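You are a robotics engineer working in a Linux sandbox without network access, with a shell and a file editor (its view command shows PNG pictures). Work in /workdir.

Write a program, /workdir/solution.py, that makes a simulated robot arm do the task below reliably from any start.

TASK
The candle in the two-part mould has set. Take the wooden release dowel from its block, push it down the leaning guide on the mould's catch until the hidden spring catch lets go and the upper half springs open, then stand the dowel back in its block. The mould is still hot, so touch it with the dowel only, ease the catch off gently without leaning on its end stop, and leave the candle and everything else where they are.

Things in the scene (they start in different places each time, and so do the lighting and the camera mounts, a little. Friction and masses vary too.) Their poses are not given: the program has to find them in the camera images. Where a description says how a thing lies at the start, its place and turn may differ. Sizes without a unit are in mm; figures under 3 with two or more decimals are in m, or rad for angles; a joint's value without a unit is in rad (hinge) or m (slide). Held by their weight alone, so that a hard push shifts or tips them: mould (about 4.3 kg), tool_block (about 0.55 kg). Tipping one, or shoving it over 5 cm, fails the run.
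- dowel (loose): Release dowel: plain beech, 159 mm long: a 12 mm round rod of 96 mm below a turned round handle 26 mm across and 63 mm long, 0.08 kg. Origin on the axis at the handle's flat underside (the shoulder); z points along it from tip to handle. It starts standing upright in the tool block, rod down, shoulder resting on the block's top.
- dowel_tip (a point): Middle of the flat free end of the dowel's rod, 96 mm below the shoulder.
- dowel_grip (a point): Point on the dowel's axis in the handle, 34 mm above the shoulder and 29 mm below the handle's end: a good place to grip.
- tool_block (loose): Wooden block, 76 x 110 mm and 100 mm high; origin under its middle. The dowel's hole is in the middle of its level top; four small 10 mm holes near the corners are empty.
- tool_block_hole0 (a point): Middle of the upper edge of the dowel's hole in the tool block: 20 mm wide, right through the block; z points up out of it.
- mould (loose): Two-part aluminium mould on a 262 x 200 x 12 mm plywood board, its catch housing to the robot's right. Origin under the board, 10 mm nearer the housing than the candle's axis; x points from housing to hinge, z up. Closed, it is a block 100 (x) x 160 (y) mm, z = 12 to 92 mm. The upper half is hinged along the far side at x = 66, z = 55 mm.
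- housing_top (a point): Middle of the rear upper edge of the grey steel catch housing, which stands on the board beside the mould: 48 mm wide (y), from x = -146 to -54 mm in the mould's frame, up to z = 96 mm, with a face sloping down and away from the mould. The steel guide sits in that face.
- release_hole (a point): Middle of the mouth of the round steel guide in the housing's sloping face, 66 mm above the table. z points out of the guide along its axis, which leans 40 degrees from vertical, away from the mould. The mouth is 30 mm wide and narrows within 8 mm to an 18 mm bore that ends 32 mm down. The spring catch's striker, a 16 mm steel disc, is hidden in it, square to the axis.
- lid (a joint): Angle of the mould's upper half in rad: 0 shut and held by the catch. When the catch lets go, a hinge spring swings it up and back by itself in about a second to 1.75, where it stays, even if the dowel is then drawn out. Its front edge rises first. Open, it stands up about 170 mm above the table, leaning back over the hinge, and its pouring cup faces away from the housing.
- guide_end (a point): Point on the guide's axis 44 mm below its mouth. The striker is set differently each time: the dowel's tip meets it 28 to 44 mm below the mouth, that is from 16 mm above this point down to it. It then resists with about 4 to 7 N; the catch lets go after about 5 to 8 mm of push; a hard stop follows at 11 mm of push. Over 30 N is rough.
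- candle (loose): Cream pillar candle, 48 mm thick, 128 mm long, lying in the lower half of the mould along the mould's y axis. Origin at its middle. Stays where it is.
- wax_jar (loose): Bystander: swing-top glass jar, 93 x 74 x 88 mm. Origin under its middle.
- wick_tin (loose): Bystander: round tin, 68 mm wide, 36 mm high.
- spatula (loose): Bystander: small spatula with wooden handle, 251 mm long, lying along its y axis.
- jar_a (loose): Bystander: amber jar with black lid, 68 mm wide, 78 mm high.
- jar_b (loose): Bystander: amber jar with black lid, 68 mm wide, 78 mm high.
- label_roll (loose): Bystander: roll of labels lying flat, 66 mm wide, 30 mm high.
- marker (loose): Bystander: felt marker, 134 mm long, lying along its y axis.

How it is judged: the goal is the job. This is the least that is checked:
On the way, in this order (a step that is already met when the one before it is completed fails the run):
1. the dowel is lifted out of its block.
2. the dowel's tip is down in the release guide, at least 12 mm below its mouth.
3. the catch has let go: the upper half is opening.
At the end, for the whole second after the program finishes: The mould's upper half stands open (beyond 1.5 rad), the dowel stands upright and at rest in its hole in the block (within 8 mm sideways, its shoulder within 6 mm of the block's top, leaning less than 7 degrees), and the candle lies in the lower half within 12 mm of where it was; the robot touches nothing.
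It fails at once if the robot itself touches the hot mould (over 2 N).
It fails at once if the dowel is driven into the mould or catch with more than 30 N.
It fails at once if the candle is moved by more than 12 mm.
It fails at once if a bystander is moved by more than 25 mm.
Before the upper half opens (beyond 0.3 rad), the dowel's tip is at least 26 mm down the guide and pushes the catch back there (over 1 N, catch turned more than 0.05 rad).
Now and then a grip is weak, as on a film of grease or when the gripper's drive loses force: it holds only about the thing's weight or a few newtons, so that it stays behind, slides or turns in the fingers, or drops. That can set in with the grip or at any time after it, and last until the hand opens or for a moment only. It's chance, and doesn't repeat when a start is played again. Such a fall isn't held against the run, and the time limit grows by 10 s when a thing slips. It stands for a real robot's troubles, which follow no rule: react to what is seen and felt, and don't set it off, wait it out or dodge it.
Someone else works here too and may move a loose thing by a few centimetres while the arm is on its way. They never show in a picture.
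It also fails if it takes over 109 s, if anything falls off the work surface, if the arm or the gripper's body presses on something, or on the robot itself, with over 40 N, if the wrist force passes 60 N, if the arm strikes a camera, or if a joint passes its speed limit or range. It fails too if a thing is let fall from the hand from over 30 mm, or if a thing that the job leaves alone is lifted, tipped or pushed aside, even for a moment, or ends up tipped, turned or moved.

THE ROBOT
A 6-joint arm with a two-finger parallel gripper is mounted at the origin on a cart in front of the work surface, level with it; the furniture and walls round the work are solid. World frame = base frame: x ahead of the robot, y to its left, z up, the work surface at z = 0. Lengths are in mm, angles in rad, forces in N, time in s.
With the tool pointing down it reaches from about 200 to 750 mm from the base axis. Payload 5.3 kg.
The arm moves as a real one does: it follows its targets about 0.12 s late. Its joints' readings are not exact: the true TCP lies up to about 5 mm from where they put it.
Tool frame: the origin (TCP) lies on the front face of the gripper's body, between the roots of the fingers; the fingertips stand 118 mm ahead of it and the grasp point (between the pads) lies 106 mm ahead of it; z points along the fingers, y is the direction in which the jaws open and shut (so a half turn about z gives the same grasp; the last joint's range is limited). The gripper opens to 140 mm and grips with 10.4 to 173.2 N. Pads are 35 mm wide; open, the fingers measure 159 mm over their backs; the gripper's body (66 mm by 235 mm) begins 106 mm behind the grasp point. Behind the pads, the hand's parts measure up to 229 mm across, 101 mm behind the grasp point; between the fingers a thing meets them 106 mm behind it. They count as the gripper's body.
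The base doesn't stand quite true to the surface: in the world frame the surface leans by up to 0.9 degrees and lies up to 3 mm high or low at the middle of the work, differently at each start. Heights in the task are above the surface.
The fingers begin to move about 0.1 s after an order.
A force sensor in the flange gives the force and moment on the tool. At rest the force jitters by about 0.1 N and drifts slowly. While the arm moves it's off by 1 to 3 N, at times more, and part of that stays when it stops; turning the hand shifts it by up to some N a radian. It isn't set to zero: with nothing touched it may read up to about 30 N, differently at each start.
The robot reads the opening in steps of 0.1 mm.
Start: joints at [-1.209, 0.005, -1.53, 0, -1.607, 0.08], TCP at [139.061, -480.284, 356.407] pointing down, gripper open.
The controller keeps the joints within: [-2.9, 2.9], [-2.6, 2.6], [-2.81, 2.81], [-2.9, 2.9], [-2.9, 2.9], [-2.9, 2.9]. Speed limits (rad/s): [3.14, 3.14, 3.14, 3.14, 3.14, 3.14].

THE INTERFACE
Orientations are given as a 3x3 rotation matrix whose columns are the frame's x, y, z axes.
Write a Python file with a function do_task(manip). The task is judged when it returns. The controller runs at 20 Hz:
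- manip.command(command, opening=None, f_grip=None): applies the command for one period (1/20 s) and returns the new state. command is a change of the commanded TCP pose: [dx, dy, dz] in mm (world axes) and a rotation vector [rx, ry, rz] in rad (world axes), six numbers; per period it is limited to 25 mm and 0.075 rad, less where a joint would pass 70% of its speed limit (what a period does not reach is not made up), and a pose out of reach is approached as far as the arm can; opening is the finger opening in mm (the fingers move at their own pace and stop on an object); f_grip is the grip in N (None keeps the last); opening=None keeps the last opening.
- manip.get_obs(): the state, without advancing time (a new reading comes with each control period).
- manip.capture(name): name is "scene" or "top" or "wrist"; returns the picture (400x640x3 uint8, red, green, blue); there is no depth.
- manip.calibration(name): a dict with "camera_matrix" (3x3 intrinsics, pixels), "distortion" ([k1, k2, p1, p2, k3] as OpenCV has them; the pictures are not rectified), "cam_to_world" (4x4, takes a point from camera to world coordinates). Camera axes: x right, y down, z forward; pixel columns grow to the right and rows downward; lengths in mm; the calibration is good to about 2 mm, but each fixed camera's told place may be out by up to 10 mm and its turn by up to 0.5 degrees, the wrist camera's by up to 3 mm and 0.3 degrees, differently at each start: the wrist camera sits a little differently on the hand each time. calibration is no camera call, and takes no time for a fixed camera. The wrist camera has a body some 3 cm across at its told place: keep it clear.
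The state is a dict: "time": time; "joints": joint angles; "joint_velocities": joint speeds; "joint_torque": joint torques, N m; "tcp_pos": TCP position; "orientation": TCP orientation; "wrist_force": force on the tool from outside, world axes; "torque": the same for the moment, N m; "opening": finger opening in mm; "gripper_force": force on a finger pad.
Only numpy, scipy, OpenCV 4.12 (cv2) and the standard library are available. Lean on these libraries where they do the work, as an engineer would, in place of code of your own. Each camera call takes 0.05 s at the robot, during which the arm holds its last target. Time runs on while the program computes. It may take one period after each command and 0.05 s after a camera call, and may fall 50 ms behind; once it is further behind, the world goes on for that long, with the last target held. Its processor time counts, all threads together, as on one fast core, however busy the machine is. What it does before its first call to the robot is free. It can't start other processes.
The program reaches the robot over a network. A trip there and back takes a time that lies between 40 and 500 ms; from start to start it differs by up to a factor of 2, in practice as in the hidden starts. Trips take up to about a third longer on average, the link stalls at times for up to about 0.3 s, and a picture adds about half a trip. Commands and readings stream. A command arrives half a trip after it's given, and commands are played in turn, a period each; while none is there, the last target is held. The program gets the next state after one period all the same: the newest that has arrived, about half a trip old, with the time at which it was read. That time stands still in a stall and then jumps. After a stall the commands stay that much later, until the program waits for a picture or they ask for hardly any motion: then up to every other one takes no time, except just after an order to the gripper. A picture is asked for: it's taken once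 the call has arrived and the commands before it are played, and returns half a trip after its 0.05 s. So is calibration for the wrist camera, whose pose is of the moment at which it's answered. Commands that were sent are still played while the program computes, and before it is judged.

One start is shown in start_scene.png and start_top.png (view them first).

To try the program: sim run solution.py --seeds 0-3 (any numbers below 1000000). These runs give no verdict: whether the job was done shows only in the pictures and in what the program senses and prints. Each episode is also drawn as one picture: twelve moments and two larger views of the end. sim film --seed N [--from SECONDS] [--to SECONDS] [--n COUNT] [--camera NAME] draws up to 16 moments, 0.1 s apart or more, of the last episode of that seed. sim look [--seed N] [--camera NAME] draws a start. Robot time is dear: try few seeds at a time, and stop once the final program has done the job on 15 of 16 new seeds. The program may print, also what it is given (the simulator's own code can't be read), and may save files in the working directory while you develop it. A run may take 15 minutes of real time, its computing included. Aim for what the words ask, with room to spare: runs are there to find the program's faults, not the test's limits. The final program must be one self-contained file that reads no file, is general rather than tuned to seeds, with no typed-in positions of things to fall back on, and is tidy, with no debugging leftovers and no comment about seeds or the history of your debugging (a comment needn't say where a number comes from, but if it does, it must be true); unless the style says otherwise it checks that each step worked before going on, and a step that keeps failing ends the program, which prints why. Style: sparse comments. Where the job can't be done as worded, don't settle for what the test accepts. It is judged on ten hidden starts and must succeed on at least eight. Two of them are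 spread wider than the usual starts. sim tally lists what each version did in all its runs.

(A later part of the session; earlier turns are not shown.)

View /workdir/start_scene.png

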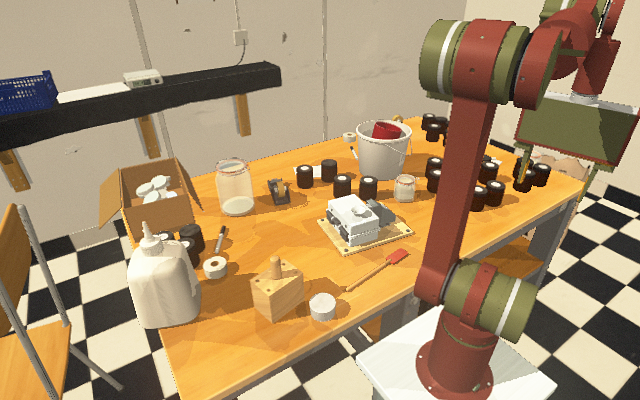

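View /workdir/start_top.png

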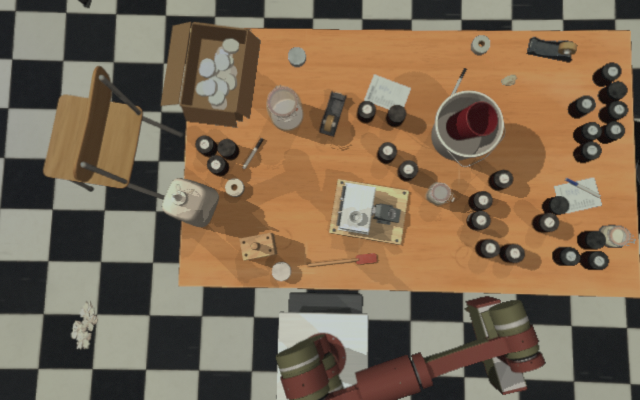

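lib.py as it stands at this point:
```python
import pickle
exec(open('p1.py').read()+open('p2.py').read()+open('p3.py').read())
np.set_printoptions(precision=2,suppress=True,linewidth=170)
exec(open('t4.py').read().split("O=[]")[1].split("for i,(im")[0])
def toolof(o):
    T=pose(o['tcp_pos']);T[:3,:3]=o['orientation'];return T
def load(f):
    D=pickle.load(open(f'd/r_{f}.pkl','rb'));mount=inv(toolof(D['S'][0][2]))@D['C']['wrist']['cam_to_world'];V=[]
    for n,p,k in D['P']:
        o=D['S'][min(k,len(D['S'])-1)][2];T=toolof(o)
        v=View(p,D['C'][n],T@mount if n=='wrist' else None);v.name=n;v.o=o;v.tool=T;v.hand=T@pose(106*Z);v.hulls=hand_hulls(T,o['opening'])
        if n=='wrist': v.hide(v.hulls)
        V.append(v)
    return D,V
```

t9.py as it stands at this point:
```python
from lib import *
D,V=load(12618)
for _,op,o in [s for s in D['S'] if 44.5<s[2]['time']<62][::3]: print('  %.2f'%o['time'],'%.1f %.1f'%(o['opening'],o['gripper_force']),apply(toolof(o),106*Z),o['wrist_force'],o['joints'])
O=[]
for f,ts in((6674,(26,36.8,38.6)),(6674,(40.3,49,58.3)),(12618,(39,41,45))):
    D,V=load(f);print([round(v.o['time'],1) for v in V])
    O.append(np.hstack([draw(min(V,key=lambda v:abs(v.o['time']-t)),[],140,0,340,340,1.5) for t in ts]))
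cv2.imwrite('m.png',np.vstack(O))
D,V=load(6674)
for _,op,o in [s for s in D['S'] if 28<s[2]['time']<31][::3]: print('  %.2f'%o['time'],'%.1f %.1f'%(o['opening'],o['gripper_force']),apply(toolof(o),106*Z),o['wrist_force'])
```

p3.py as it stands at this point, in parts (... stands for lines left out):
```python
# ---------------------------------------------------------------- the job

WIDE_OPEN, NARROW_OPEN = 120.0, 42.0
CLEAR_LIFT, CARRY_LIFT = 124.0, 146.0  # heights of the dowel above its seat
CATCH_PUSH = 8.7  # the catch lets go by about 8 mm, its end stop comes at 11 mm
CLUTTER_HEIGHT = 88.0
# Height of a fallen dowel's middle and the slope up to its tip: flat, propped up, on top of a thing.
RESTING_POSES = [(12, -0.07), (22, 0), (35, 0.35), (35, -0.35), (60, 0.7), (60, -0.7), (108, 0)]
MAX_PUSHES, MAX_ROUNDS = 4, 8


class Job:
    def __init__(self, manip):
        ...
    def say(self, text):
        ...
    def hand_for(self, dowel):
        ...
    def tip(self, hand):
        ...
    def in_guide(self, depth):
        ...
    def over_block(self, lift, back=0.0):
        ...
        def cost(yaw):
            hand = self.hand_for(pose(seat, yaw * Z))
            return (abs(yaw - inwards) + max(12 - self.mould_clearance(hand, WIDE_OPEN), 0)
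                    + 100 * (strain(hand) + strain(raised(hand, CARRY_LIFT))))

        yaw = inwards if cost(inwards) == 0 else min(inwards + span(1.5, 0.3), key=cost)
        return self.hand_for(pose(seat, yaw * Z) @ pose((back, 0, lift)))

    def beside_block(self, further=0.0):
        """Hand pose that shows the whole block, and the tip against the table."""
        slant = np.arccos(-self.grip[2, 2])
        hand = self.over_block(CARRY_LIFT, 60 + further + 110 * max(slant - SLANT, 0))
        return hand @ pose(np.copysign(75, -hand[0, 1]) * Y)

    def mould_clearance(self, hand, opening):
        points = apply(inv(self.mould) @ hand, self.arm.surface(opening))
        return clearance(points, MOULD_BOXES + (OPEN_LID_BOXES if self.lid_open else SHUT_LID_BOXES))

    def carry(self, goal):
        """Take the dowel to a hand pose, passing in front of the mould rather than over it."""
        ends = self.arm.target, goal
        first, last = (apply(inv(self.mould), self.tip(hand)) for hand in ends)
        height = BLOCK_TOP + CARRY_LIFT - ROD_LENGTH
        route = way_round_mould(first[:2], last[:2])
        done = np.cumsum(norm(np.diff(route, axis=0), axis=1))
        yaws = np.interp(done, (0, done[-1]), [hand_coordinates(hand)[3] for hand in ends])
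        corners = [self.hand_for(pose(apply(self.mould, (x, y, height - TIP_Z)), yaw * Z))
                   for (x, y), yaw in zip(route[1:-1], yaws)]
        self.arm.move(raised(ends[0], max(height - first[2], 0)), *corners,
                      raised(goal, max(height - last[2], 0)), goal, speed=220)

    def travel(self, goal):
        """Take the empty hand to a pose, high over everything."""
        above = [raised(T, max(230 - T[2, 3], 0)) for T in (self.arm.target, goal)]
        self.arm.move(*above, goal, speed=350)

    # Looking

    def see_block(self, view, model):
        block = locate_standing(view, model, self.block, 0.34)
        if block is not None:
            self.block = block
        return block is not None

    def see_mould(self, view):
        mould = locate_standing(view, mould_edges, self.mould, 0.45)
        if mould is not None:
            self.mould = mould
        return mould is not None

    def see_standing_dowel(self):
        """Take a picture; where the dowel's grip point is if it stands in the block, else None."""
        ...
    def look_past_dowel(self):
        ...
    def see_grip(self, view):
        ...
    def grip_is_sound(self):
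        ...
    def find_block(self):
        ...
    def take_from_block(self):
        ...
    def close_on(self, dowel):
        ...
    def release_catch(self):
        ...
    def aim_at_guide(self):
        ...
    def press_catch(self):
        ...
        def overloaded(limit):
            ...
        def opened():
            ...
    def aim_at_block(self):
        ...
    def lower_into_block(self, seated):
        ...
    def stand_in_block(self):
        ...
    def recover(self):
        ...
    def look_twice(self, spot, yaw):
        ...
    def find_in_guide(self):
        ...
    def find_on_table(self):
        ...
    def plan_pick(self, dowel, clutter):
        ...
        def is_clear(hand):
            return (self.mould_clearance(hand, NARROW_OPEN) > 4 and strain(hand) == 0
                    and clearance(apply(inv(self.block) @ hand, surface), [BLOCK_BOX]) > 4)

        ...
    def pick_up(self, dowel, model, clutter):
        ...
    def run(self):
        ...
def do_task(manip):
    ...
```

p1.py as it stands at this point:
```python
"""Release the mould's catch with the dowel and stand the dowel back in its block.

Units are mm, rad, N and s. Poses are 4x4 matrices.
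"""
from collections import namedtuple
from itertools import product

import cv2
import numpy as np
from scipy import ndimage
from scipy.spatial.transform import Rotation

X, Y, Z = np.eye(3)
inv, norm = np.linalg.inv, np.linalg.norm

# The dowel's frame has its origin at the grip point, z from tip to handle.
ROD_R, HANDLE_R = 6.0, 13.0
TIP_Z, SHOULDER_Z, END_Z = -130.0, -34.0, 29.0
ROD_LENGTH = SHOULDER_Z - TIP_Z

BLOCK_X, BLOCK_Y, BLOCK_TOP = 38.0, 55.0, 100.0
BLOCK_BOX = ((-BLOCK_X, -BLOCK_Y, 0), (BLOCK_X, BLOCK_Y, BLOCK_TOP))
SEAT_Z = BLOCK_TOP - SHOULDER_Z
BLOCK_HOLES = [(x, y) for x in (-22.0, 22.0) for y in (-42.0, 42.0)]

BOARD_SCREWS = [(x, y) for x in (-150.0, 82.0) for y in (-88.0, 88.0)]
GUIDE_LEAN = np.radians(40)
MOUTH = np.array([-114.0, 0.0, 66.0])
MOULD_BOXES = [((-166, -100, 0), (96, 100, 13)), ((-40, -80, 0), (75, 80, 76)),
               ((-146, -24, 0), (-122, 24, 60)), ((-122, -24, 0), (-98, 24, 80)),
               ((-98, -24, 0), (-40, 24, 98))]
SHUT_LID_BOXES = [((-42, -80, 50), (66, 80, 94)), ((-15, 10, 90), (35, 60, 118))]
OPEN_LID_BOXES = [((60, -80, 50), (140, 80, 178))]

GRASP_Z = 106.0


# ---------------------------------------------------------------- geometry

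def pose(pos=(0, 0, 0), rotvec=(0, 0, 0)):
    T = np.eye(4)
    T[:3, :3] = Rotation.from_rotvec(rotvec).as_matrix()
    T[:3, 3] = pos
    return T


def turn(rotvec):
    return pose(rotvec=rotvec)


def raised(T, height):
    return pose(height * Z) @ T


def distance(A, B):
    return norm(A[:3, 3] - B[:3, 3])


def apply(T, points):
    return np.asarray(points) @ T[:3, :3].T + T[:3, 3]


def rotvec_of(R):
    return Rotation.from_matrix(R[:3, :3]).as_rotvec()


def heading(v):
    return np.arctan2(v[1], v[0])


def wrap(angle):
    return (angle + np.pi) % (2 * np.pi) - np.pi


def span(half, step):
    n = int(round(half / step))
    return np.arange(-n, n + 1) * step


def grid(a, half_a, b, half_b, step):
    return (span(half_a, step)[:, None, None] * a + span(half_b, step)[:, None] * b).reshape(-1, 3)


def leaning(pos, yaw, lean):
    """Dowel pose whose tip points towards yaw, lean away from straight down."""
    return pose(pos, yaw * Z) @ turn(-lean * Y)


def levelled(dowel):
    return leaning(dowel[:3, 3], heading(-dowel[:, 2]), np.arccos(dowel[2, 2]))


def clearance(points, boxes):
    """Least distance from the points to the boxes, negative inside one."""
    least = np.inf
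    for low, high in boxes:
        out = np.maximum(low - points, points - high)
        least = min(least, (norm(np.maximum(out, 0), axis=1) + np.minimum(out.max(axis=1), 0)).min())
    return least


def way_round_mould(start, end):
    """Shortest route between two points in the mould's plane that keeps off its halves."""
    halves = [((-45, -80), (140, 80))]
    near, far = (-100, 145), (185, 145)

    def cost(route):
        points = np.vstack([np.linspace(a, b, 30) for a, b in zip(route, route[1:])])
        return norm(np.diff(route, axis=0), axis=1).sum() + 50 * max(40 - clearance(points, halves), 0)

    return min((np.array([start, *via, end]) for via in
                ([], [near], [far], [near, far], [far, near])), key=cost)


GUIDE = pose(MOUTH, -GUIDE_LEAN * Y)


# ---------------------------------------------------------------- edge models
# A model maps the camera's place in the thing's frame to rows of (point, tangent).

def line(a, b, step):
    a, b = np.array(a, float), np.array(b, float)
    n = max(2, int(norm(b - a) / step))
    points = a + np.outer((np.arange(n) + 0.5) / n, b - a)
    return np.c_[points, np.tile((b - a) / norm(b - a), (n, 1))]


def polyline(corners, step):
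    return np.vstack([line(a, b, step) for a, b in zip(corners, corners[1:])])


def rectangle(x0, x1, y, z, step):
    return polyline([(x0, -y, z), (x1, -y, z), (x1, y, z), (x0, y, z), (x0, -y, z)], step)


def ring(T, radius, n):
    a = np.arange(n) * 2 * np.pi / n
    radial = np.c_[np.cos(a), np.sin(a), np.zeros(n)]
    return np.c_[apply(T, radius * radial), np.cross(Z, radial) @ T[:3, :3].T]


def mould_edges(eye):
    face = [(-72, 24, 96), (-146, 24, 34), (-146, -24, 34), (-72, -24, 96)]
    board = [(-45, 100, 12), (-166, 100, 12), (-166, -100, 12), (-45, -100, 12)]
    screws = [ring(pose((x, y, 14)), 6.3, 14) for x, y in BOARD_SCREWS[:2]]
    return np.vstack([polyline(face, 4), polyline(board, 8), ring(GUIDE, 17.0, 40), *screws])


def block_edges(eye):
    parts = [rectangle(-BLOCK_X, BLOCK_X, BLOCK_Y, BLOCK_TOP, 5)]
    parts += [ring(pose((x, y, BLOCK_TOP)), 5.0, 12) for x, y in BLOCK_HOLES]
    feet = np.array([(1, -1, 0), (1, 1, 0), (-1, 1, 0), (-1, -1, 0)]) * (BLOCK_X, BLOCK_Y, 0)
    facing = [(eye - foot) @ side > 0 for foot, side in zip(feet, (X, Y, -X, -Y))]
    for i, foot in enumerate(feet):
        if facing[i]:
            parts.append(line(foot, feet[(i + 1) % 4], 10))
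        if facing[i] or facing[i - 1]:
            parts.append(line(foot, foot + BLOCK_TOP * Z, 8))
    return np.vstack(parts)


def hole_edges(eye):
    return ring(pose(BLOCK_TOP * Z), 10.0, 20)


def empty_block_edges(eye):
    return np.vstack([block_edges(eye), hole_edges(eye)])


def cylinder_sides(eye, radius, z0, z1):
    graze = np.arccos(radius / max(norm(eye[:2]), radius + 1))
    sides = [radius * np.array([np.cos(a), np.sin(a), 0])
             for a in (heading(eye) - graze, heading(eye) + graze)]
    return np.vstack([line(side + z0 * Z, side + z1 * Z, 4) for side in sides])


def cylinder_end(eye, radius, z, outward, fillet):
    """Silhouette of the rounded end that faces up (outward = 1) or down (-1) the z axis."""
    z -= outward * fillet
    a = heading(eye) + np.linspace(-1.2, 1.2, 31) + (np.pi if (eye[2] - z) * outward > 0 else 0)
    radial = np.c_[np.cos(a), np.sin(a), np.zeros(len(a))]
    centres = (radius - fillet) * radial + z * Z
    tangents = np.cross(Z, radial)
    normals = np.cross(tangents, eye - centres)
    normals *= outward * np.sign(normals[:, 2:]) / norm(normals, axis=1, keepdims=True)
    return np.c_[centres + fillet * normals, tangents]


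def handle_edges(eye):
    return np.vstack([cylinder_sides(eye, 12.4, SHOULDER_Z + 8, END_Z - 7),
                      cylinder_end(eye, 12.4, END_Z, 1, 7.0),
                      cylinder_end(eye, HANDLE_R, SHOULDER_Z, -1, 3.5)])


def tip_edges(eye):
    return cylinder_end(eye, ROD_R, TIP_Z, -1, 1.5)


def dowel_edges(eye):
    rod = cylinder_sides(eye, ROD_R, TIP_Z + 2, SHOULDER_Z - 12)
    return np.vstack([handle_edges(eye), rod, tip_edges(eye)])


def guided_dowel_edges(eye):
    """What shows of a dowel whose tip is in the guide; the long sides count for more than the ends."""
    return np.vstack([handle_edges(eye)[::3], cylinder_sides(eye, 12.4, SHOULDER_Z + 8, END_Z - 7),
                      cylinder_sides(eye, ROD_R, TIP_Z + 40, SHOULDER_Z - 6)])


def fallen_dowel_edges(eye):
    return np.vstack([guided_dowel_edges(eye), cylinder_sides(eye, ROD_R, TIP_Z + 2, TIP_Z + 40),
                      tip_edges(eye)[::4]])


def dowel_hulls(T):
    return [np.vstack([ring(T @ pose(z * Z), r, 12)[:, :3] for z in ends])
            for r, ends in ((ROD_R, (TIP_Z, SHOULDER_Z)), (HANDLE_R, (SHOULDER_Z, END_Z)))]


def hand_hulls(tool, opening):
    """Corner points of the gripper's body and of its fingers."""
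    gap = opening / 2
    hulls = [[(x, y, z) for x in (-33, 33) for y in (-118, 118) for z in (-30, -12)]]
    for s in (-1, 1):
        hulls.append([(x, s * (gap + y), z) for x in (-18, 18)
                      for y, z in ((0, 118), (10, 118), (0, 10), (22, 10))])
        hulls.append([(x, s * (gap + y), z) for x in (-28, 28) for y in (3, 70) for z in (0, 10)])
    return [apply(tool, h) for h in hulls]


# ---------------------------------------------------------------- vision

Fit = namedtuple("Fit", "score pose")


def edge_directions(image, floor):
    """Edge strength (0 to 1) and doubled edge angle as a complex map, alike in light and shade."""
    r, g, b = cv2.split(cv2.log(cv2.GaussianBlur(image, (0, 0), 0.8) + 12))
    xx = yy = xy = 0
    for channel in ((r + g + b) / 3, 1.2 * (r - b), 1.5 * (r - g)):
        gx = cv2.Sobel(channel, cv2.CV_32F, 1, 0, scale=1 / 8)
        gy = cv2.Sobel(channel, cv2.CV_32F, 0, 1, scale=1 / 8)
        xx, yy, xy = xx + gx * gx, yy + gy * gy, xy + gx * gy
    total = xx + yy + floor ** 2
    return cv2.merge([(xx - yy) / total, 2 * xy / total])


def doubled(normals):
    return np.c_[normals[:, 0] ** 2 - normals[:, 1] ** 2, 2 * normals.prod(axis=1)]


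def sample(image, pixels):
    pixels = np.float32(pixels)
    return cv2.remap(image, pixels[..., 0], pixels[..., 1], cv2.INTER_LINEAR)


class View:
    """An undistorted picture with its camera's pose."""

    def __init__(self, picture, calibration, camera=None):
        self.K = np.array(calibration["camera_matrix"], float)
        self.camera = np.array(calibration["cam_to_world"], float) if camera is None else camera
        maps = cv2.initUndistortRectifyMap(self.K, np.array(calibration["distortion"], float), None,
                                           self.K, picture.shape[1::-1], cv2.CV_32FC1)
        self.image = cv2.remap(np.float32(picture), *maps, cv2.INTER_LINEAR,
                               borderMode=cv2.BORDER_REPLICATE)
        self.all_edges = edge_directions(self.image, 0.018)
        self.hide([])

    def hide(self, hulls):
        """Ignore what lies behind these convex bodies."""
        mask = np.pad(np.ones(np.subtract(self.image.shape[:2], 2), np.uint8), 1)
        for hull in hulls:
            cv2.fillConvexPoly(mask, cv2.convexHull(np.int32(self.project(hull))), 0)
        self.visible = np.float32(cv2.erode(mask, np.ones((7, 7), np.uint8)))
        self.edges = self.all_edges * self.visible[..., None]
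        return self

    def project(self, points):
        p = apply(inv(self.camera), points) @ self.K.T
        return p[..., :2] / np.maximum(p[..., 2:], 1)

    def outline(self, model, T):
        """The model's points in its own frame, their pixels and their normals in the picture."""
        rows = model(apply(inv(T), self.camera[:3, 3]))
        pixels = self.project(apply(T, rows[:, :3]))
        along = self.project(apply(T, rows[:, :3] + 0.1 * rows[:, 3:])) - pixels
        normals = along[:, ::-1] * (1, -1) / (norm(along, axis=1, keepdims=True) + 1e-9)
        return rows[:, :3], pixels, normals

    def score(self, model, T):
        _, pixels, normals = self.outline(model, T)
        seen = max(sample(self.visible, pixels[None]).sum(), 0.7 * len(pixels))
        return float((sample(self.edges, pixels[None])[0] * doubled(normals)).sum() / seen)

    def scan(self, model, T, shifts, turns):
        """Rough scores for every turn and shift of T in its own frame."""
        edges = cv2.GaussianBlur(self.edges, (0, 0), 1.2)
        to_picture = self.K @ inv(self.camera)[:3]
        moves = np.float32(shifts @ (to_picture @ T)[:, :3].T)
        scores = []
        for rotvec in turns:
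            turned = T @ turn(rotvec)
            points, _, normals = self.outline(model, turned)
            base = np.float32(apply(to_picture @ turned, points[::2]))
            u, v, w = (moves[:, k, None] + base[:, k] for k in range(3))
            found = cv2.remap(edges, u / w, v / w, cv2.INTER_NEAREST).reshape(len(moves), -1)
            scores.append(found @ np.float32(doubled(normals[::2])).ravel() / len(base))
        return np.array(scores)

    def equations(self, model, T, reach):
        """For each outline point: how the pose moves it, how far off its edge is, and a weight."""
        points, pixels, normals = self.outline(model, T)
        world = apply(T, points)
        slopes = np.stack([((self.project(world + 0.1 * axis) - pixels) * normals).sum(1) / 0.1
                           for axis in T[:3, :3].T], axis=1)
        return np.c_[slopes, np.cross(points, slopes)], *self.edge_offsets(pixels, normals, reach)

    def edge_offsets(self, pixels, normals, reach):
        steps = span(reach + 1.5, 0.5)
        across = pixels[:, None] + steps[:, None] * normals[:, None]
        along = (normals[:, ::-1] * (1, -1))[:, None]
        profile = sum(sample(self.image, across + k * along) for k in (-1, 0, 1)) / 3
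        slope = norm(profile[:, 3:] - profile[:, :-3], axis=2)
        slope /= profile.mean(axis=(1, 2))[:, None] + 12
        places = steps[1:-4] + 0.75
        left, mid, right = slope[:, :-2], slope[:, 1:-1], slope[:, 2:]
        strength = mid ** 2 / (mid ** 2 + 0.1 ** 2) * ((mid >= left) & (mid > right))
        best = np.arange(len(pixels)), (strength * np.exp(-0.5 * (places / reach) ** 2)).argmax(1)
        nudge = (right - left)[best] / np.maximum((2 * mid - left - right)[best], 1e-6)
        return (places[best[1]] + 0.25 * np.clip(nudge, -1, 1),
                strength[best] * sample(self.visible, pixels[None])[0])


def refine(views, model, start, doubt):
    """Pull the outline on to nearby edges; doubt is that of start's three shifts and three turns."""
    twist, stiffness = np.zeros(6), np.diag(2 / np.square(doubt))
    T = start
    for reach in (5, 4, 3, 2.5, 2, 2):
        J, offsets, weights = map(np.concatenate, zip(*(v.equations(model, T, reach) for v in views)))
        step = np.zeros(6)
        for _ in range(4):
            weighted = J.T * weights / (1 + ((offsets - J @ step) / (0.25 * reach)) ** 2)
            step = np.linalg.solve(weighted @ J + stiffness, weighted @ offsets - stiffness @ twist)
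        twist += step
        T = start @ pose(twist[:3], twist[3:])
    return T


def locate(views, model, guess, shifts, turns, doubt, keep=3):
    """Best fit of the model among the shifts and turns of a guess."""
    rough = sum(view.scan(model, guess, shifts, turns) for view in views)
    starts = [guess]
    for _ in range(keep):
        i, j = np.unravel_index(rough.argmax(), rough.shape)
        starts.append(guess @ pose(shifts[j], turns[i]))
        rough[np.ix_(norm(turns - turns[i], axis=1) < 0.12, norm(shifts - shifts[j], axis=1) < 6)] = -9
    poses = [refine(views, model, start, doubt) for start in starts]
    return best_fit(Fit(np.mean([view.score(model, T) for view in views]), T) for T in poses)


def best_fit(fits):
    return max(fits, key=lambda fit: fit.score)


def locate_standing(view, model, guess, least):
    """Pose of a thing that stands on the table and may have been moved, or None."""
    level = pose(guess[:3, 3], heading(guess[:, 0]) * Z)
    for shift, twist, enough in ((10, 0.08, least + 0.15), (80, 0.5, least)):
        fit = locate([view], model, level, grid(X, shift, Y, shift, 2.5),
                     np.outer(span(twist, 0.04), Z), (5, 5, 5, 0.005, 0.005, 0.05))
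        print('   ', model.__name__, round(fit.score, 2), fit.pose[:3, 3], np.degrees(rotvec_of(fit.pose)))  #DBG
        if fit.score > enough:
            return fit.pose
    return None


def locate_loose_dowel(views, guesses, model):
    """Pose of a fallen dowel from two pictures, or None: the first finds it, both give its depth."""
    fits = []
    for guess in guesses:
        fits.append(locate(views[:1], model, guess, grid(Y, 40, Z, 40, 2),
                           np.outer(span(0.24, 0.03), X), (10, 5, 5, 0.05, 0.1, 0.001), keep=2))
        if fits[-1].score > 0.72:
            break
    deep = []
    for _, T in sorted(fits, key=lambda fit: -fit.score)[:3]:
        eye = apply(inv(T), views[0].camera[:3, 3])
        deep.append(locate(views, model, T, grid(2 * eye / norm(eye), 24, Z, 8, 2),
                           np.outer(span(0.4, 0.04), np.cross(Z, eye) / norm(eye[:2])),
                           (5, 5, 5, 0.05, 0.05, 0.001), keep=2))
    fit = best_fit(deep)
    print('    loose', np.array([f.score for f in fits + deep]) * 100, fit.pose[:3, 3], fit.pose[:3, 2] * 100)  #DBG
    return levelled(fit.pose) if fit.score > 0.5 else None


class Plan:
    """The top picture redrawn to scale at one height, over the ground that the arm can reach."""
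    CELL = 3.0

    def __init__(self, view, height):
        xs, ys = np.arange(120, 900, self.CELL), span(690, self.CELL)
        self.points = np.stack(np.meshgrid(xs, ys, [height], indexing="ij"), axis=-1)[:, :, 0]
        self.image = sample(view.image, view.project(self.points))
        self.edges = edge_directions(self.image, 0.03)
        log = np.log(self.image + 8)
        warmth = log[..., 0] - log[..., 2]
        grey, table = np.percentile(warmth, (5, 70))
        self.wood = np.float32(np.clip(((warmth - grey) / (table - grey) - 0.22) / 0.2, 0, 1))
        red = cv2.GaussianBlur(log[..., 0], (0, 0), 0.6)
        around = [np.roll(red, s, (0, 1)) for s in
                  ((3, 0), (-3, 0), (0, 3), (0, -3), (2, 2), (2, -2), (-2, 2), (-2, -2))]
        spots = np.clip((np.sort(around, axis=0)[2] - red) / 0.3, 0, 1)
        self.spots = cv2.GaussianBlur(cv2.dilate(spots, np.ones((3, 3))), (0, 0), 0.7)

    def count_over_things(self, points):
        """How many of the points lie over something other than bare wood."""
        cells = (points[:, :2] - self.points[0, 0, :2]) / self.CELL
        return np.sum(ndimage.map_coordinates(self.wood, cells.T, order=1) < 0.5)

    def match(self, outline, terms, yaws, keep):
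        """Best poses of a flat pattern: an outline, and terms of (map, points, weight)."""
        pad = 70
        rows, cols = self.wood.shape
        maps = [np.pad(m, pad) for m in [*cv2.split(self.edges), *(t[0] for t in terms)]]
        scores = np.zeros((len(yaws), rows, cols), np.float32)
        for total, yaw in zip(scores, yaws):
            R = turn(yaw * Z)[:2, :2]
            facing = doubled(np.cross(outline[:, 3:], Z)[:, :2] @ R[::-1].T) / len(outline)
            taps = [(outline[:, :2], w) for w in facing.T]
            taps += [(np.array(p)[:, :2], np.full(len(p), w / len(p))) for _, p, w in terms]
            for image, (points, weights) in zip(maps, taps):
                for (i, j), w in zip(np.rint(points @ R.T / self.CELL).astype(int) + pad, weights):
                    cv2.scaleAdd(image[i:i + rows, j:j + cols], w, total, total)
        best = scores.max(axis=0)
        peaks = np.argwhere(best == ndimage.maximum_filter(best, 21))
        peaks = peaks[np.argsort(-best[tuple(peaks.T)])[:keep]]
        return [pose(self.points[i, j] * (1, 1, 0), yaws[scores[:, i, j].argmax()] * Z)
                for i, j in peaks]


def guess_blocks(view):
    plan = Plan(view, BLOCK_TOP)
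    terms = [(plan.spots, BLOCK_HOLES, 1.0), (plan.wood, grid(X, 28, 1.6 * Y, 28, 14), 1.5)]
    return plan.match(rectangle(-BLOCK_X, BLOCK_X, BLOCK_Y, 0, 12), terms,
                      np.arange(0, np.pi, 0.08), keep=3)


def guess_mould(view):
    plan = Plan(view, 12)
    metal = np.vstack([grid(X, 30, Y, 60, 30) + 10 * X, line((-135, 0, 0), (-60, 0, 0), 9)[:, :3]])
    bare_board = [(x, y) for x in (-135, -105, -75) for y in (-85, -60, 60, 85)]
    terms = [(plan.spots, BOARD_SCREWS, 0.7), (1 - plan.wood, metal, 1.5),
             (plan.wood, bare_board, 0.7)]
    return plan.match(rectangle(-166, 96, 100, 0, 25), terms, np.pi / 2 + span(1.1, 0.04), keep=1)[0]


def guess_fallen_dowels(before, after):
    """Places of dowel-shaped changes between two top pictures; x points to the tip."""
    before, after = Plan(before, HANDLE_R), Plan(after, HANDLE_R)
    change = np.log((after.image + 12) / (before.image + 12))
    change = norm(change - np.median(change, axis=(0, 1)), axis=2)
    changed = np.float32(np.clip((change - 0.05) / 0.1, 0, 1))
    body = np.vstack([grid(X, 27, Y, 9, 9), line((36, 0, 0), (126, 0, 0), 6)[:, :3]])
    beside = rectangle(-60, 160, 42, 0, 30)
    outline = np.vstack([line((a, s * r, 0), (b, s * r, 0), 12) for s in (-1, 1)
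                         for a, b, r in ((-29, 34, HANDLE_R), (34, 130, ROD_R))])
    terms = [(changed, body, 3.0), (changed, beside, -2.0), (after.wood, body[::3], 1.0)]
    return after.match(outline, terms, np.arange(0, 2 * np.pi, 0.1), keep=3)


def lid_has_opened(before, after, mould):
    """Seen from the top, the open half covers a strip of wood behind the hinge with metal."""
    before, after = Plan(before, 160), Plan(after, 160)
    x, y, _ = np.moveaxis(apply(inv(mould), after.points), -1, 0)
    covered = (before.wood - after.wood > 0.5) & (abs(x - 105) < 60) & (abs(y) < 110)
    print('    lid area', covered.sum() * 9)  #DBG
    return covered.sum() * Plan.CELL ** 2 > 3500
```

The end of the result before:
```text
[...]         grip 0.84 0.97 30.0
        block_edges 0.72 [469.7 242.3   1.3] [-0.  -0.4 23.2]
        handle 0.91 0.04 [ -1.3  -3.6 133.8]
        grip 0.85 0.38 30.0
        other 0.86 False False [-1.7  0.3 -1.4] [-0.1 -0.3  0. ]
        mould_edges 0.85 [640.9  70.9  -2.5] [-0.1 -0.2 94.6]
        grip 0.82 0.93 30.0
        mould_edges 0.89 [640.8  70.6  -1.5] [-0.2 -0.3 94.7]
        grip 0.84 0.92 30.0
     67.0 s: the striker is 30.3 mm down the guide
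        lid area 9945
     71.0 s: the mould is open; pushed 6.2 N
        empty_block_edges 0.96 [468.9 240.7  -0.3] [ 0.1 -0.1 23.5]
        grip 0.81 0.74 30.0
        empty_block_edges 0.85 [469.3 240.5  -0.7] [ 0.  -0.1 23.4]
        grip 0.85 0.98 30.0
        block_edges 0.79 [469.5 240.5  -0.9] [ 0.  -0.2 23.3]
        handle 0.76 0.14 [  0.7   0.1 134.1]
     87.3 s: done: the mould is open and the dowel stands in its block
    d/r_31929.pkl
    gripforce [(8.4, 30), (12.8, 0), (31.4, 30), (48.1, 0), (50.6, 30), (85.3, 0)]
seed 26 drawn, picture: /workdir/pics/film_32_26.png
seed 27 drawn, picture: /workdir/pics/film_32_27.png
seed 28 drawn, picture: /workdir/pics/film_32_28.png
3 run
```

```bash
cd /workdir; sim film --seed 26 --from 99.5 --to 107 --n 16 --camera wrist; cat > t9.py <<'E'
from lib import *
D,V=load(12618)
for _,op,o in [s for s in D['S'] if 98.8<s[2]['time']<107][::4]: print('  %.2f'%o['time'],'%.1f %.1f'%(o['opening'],o['gripper_force']),apply(toolof(o),106*Z),o['wrist_force'],o['joints'])
E
python3 t9.py
```

View /workdir/pics/part_2_26.png

```text
picture: /workdir/pics/part_2_26.png
  98.83 25.3 30.0 [ 460.58 -109.98  162.  ] [ 2.56 -0.75 -4.35] [-0.25 -0.05 -1.75  0.11 -1.43 -1.57]
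  99.03 25.3 30.0 [ 459.22 -115.32  168.78] [ 3.04 -0.74 -3.81] [-0.26 -0.05 -1.74  0.11 -1.45 -1.58]
  99.21 25.3 30.0 [ 458.4  -118.86  172.7 ] [ 2.85 -1.24 -3.84] [-0.27 -0.05 -1.73  0.11 -1.46 -1.59]
  99.42 25.3 30.0 [ 457.75 -119.59  179.7 ] [ 2.29 -1.22 -5.14] [-0.27 -0.05 -1.72  0.11 -1.47 -1.59]
  99.62 25.3 30.0 [ 457.5  -120.53  209.08] [ 2.79 -2.6  -4.65] [-0.27 -0.06 -1.67  0.11 -1.53 -1.58]
  99.82 25.3 30.0 [ 451.55 -114.41  237.85] [ 2.83 -2.33 -4.07] [-0.22 -0.09 -1.64  0.07 -1.58 -1.47]
  100.02 25.3 30.0 [438.98 -94.67 253.98] [ 2.63 -1.92 -2.48] [-0.1  -0.12 -1.65 -0.03 -1.62 -1.19]
  100.23 25.3 30.0 [416.03 -68.46 259.6 ] [ 1.23 -0.61 -3.27] [ 0.05 -0.11 -1.65 -0.12 -1.7  -0.86]
  100.43 25.3 30.0 [396.96 -44.5  264.51] [ 3.83 -1.07 -3.67] [ 0.14 -0.05 -1.6  -0.15 -1.81 -0.59]
  100.63 25.3 30.0 [379.03 -24.15 270.55] [ 2.37 -2.75 -3.1 ] [ 0.19  0.04 -1.53 -0.15 -1.93 -0.36]
  100.83 25.3 30.0 [361.49   0.6  274.99] [ 1.93 -1.48 -4.29] [ 0.2   0.14 -1.45 -0.09 -2.04 -0.16]
  101.03 25.3 30.0 [356.22  27.35 277.79] [ 2.36 -1.04 -4.19] [ 0.18  0.21 -1.38  0.01 -2.11  0.03]
  101.20 25.3 30.0 [364.47  48.78 278.62] [ 2.4  -1.32 -2.55] [ 0.15  0.24 -1.34  0.1  -2.13  0.2 ]
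  101.40 25.3 30.0 [375.    73.61 281.19] [ 2.06 -3.01 -2.58] [ 0.1   0.26 -1.3   0.21 -2.13  0.41]
  101.62 25.3 30.0 [392.73 102.57 279.61] [ 4.2  -1.55 -4.27] [ 0.06  0.26 -1.3   0.32 -2.09  0.64]
  101.83 25.3 30.0 [408.49 128.32 280.14] [ 2.23 -1.44 -4.56] [ 0.03  0.23 -1.32  0.41 -2.02  0.84]
  102.03 25.3 30.0 [423.51 155.31 280.49] [ 2.8  -1.58 -3.12] [ 0.01  0.17 -1.38  0.49 -1.93  1.04]
  102.21 25.3 30.0 [436.22 177.84 280.89] [ 2.24 -0.87 -2.78] [ 0.01  0.1  -1.45  0.54 -1.83  1.21]
  102.42 25.7 30.3 [450.77 202.45 280.91] [-5.25 -4.52 -2.72] [ 0.02  0.01 -1.54  0.57 -1.7   1.43]
  102.63 25.3 30.0 [463.59 221.8  282.17] [ 1.3  -4.28 -3.29] [ 0.05 -0.06 -1.6   0.58 -1.59  1.59]
  103.40 25.5 30.0 [466.2  234.38 279.1 ] [ 2.35 -4.65 -1.75] [ 0.07 -0.07 -1.63  0.59 -1.55  1.64]
  103.62 25.5 30.0 [466.16 234.54 279.04] [ 2.6  -4.76 -1.81] [ 0.07 -0.07 -1.63  0.59 -1.55  1.64]
  103.79 25.5 30.0 [466.16 235.21 278.87] [ 1.7  -5.39 -1.98] [ 0.07 -0.07 -1.63  0.59 -1.55  1.64]
  104.03 25.5 30.0 [475.03 245.46 276.25] [ 1.14 -4.58 -1.31] [ 0.05 -0.07 -1.66  0.64 -1.51  1.64]
  104.21 25.3 30.0 [490.1  258.27 272.02] [ 1.91 -3.78 -2.61] [ 0.02 -0.08 -1.7   0.72 -1.45  1.63]
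  104.42 25.3 30.0 [512.02 276.91 266.76] [ 1.88 -2.02 -0.14] [-0.01 -0.08 -1.78  0.84 -1.36  1.6 ]
  104.59 25.3 30.0 [529.11 291.15 262.51] [ 3.62 -0.79 -4.06] [-0.03 -0.09 -1.84  0.94 -1.28  1.56]
  105.36 25.3 30.0 [540.09 295.45 259.22] [ 3.36 -0.48 -3.06] [-0.04 -0.09 -1.88  1.   -1.23  1.53]
  105.78 25.3 30.0 [540.1  295.43 259.18] [ 3.22 -0.51 -2.95] [-0.04 -0.09 -1.88  1.   -1.23  1.53]
  105.97 25.3 30.0 [540.12 295.41 259.21] [ 3.26 -0.81 -2.95] [-0.04 -0.09 -1.88  1.   -1.23  1.53]
  106.17 25.3 30.0 [540.72 292.46 259.45] [ 1.98  1.31 -2.91] [-0.05 -0.07 -1.87  1.01 -1.26  1.5 ]
  106.38 25.3 30.0 [546.31 278.2  263.15] [ 2.84  0.54 -2.99] [-0.12  0.08 -1.74  1.03 -1.42  1.36]
  106.58 25.3 30.0 [554.55 257.81 267.07] [ 3.2   0.06 -2.7 ] [-0.17  0.28 -1.54  1.04 -1.63  1.24]
  106.79 25.3 30.0 [563.55 234.81 272.38] [ 3.45  5.14 -2.4 ] [-0.18  0.52 -1.26  1.04 -1.86  1.17]
  106.99 25.3 30.0 [572.13 211.2  276.  ] [ 3.13  3.12 -3.3 ] [-0.17  0.73 -0.99  1.05 -2.07  1.16]
```

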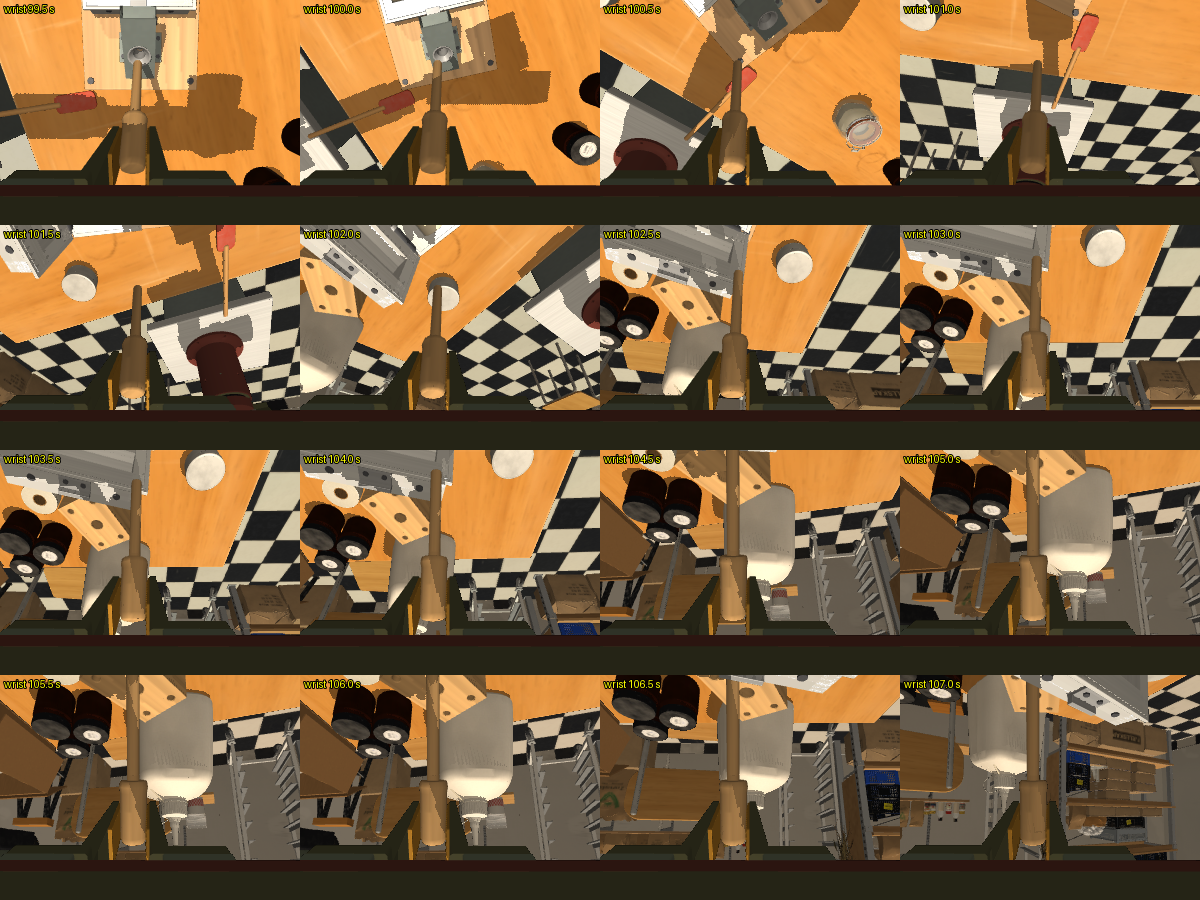

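```bash
cd /workdir; python3 - <<'E'
def rep(a,b):
    global s
    assert a in s,a
    s=s.replace(a,b)
s=open('p3.py').read()
a=s.index("    def beside_block");b=s.index("    def travel")
s=s[:a]+'''    def beside_block(self, further=0.0):
        """Hand pose that shows the block and has the table behind the tip, if the mould leaves room."""
        back = 60 + further + 110 * max(np.arccos(-self.grip[2, 2]) - SLANT, 0)
        above = self.over_block(CARRY_LIFT)
        for side, share in product((75, -75), (1, 0.5, 0)):
            hand = self.over_block(CARRY_LIFT, share * back) @ pose(-side * np.sign(above[0, 1]) * Y)
            if self.dowel_clearance(np.linspace(hand, above, 6)[:-1]) > 30:
                return hand
        return above

    def clearance_from_mould(self, points):
        lid = OPEN_LID_BOXES if self.lid_open else SHUT_LID_BOXES
        return clearance(apply(inv(self.mould), points), MOULD_BOXES + lid)

    def hand_clearance(self, hand, opening):
        return self.clearance_from_mould(apply(hand, self.arm.surface(opening)))

    def dowel_clearance(self, hands):
        rod = np.linspace(TIP_Z * Z, SHOULDER_Z * Z, 5)
        return self.clearance_from_mould(np.vstack([apply(T @ self.grip, rod) for T in hands]))

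    def carry(self, goal):
        """Take the dowel to a hand pose, passing in front of the mould rather than over it."""
        ends = self.arm.target, goal
        first, last = (apply(inv(self.mould), self.tip(hand)) for hand in ends)
        route = way_round_mould(first[:2], last[:2])
        done = np.cumsum(norm(np.diff(route, axis=0), axis=1))
        yaws = np.interp(done, (0, done[-1]), [hand_coordinates(hand)[3] for hand in ends])
        for height in CARRY_HEIGHTS:
            corners = [self.hand_for(pose(apply(self.mould, (x, y, height - TIP_Z)), yaw * Z))
                       for (x, y), yaw in zip(route[1:-1], yaws)]
            goals = [raised(ends[0], max(height - first[2], 0)), *corners,
                     raised(goal, max(height - last[2], 0)), goal]
            if self.dowel_clearance(self.arm.path(goals, CARRY_SPEED)[12:] + [goal]) > 25:
                break
        print('    carry', height, len(route), round(self.dowel_clearance(self.arm.path(goals, CARRY_SPEED)[12:] + [goal])))  #DBG
        self.arm.move(*goals, speed=CARRY_SPEED)

'''+s[b:]
s=s.replace("self.mould_clearance(","self.hand_clearance(")
rep("CATCH_PUSH =","CARRY_HEIGHTS = (150.0, 210.0)  # of the tip; the second clears the open mould\nCARRY_SPEED = 220.0\nCATCH_PUSH =")
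rep('''            if self.dowel_clearance(self.arm.path(goals, CARRY_SPEED)[12:] + [goal]) > 25:
''','''            aloft = [T for T in self.arm.path(goals, CARRY_SPEED) if self.tip(T)[2] > height - 35]
            if self.dowel_clearance([goal, *aloft]) > 25:
''')
open('p3.py','w').write(s)
s=open('p1.py').read()
rep("50 * max(40 - clearance(points, halves), 0)","50 * max(50 - clearance(points, halves), 0)")
open('p1.py','w').write(s)
E
cat > t11.py <<'E'
# offline path check over many layouts: clearances, joint ranges and speeds
from lib import *
import io,contextlib
def joints(hand):
    x,y,z=apply(hand,-417*Z)-252*Z;r,d=np.hypot(x,y),norm((x,y,z))
    a=np.arccos((FOREARM**2+d*d-UPPER_ARM**2)/(2*FOREARM*d));b=np.arccos((UPPER_ARM**2+d*d-FOREARM**2)/(2*UPPER_ARM*d))
    q1=np.arctan2(y,x)+40/r;f=Rotation.from_euler('ZY',(q1,np.arctan2(r,z)+a))
    return np.r_[q1,np.arctan2(r,z)-b,-a-b,(f.inv()*Rotation.from_matrix(hand[:3,:3]*(-1,-1,1))).as_euler('ZYZ')]
class A(Arm):
    def __init__(s):
        s.mount=pose((83.6,16.5,-89.4));s.target=pose((139,-480,250),-1.29*Z)@FLIP;s.L=[]
    def step(s,t,opening=None): s.target=t;s.L.append(t)
rng=np.random.default_rng(0);R=[]
while len(R)<150:
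    j=Job.__new__(Job);j.arm=a=A();j.grip=SLANTED_GRIP;j.lid_open=False
    j.mould=pose((rng.uniform(450,710),rng.uniform(-120,180),0),np.radians(rng.uniform(62,118))*Z)
    j.block=pose((rng.uniform(330,650),rng.uniform(-440,420),0))
    if clearance(apply(inv(j.mould),j.block[None,:3,3]),MOULD_BOXES)<65: continue
    j.travel(j.over_block(100,55));a.move(j.over_block(55));a.move(j.over_block(0));a.move(j.over_block(124));n0=len(a.L)
    with contextlib.redirect_stdout(io.StringIO()) as o:
        j.carry(raised(j.in_guide(-10),60));c1=j.dowel_clearance(a.L[n0:]);a.move(j.in_guide(-14),speed=100);e=distance(a.target,j.in_guide(-14));hc=j.hand_clearance(j.in_guide(60),26)
        j.lid_open=True;n=len(a.L);j.carry(j.beside_block());a.move(j.over_block(124),speed=150);a.move(j.over_block(0),speed=100)
    Q=np.array([joints(T) for T in a.L]);P=np.array([apply(T,-106*Z) for T in a.L])
    R.append([*j.mould[:2,3],np.degrees(heading(j.mould[:,0])),*j.block[:2,3],c1,j.dowel_clearance(a.L[n+12:]),min(j.hand_clearance(T,80) for T in a.L[n::3]),hc,e,abs(Q[:,5]).max(),abs(Q[:,2]).max(),abs(np.diff(Q,axis=0)).max()*20,norm(np.diff(P,axis=0),axis=1).max(),o.getvalue().count('210')])
R=np.array(R);print(R.min(0),R.max(0),R.mean(0),sep='\n');print(R[np.argsort(R[:,6])[:4]]);print(R[np.argsort(-R[:,12])[:8]])
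E
python3 t11.py
```

```text
[ 450.05 -119.93   62.53  331.57 -439.74   35.66   25.99  -16.09   34.57    0.      1.29    1.53    0.65   12.26    0.  ]
[709.87 178.48 117.56 643.5  415.96  45.8   71.92 109.66  34.57  52.25   2.41   2.24   2.41  16.62   0.  ]
[597.37  24.98  92.51 459.68  11.    41.73  53.19  77.38  34.57   1.36   1.93   1.93   1.3   14.45   0.  ]
[[ 667.61  107.28  100.71  622.15  267.61   42.13   25.99  -16.09   34.57    0.      1.88    1.66    1.42   16.37    0.  ]
 [ 598.56 -118.08  105.27  643.05   67.29   42.13   28.81    4.87   34.57    0.      2.27    1.57    1.36   16.39    0.  ]
 [ 580.96  106.03  113.17  482.37  302.86   42.13   31.22   19.26   34.57    0.      2.09    1.87    1.36   16.4     0.  ]
 [ 457.23   79.78   74.33  514.45  244.01   42.13   33.58   -8.62   34.57    0.      1.99    1.98    1.79   16.36    0.  ]]
[[ 701.39   73.39  112.91  424.77  -71.11   36.27   50.35  102.63   34.57    3.65    2.09    1.95    2.41   13.56    0.  ]
 [ 702.32  -98.58  105.75  482.14 -328.31   40.47   52.45   97.87   34.57   30.72    2.19    1.86    2.38   12.26    0.  ]
 [ 698.87  -75.37  116.47  614.78  267.24   45.8    50.49   67.9    34.57   52.25    2.32    1.66    2.37   16.27    0.  ]
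 [ 662.12 -119.18  110.01  340.75  187.5    35.97   48.35  102.11   34.57   15.9     2.29    2.21    2.33   15.94    0.  ]
 [ 686.59 -107.08  108.07  462.92  273.63   38.55   47.48   98.45   34.57   27.19    2.24    1.93    2.21   15.99    0.  ]
 [ 669.82  -40.35  114.75  365.79  221.5    35.66   48.6    97.77   34.57    8.09    2.26    2.16    2.2    15.77    0.  ]
 [ 654.65  -48.19  111.08  348.74 -150.94   39.11   50.55  104.47   34.57    0.      2.23    2.18    2.08   13.67    0.  ]
 [ 699.19   94.95  116.91  513.86  405.67   36.18   48.8    84.48   34.57   11.85    2.12    1.83    2.08   16.24    0.  ]]
```

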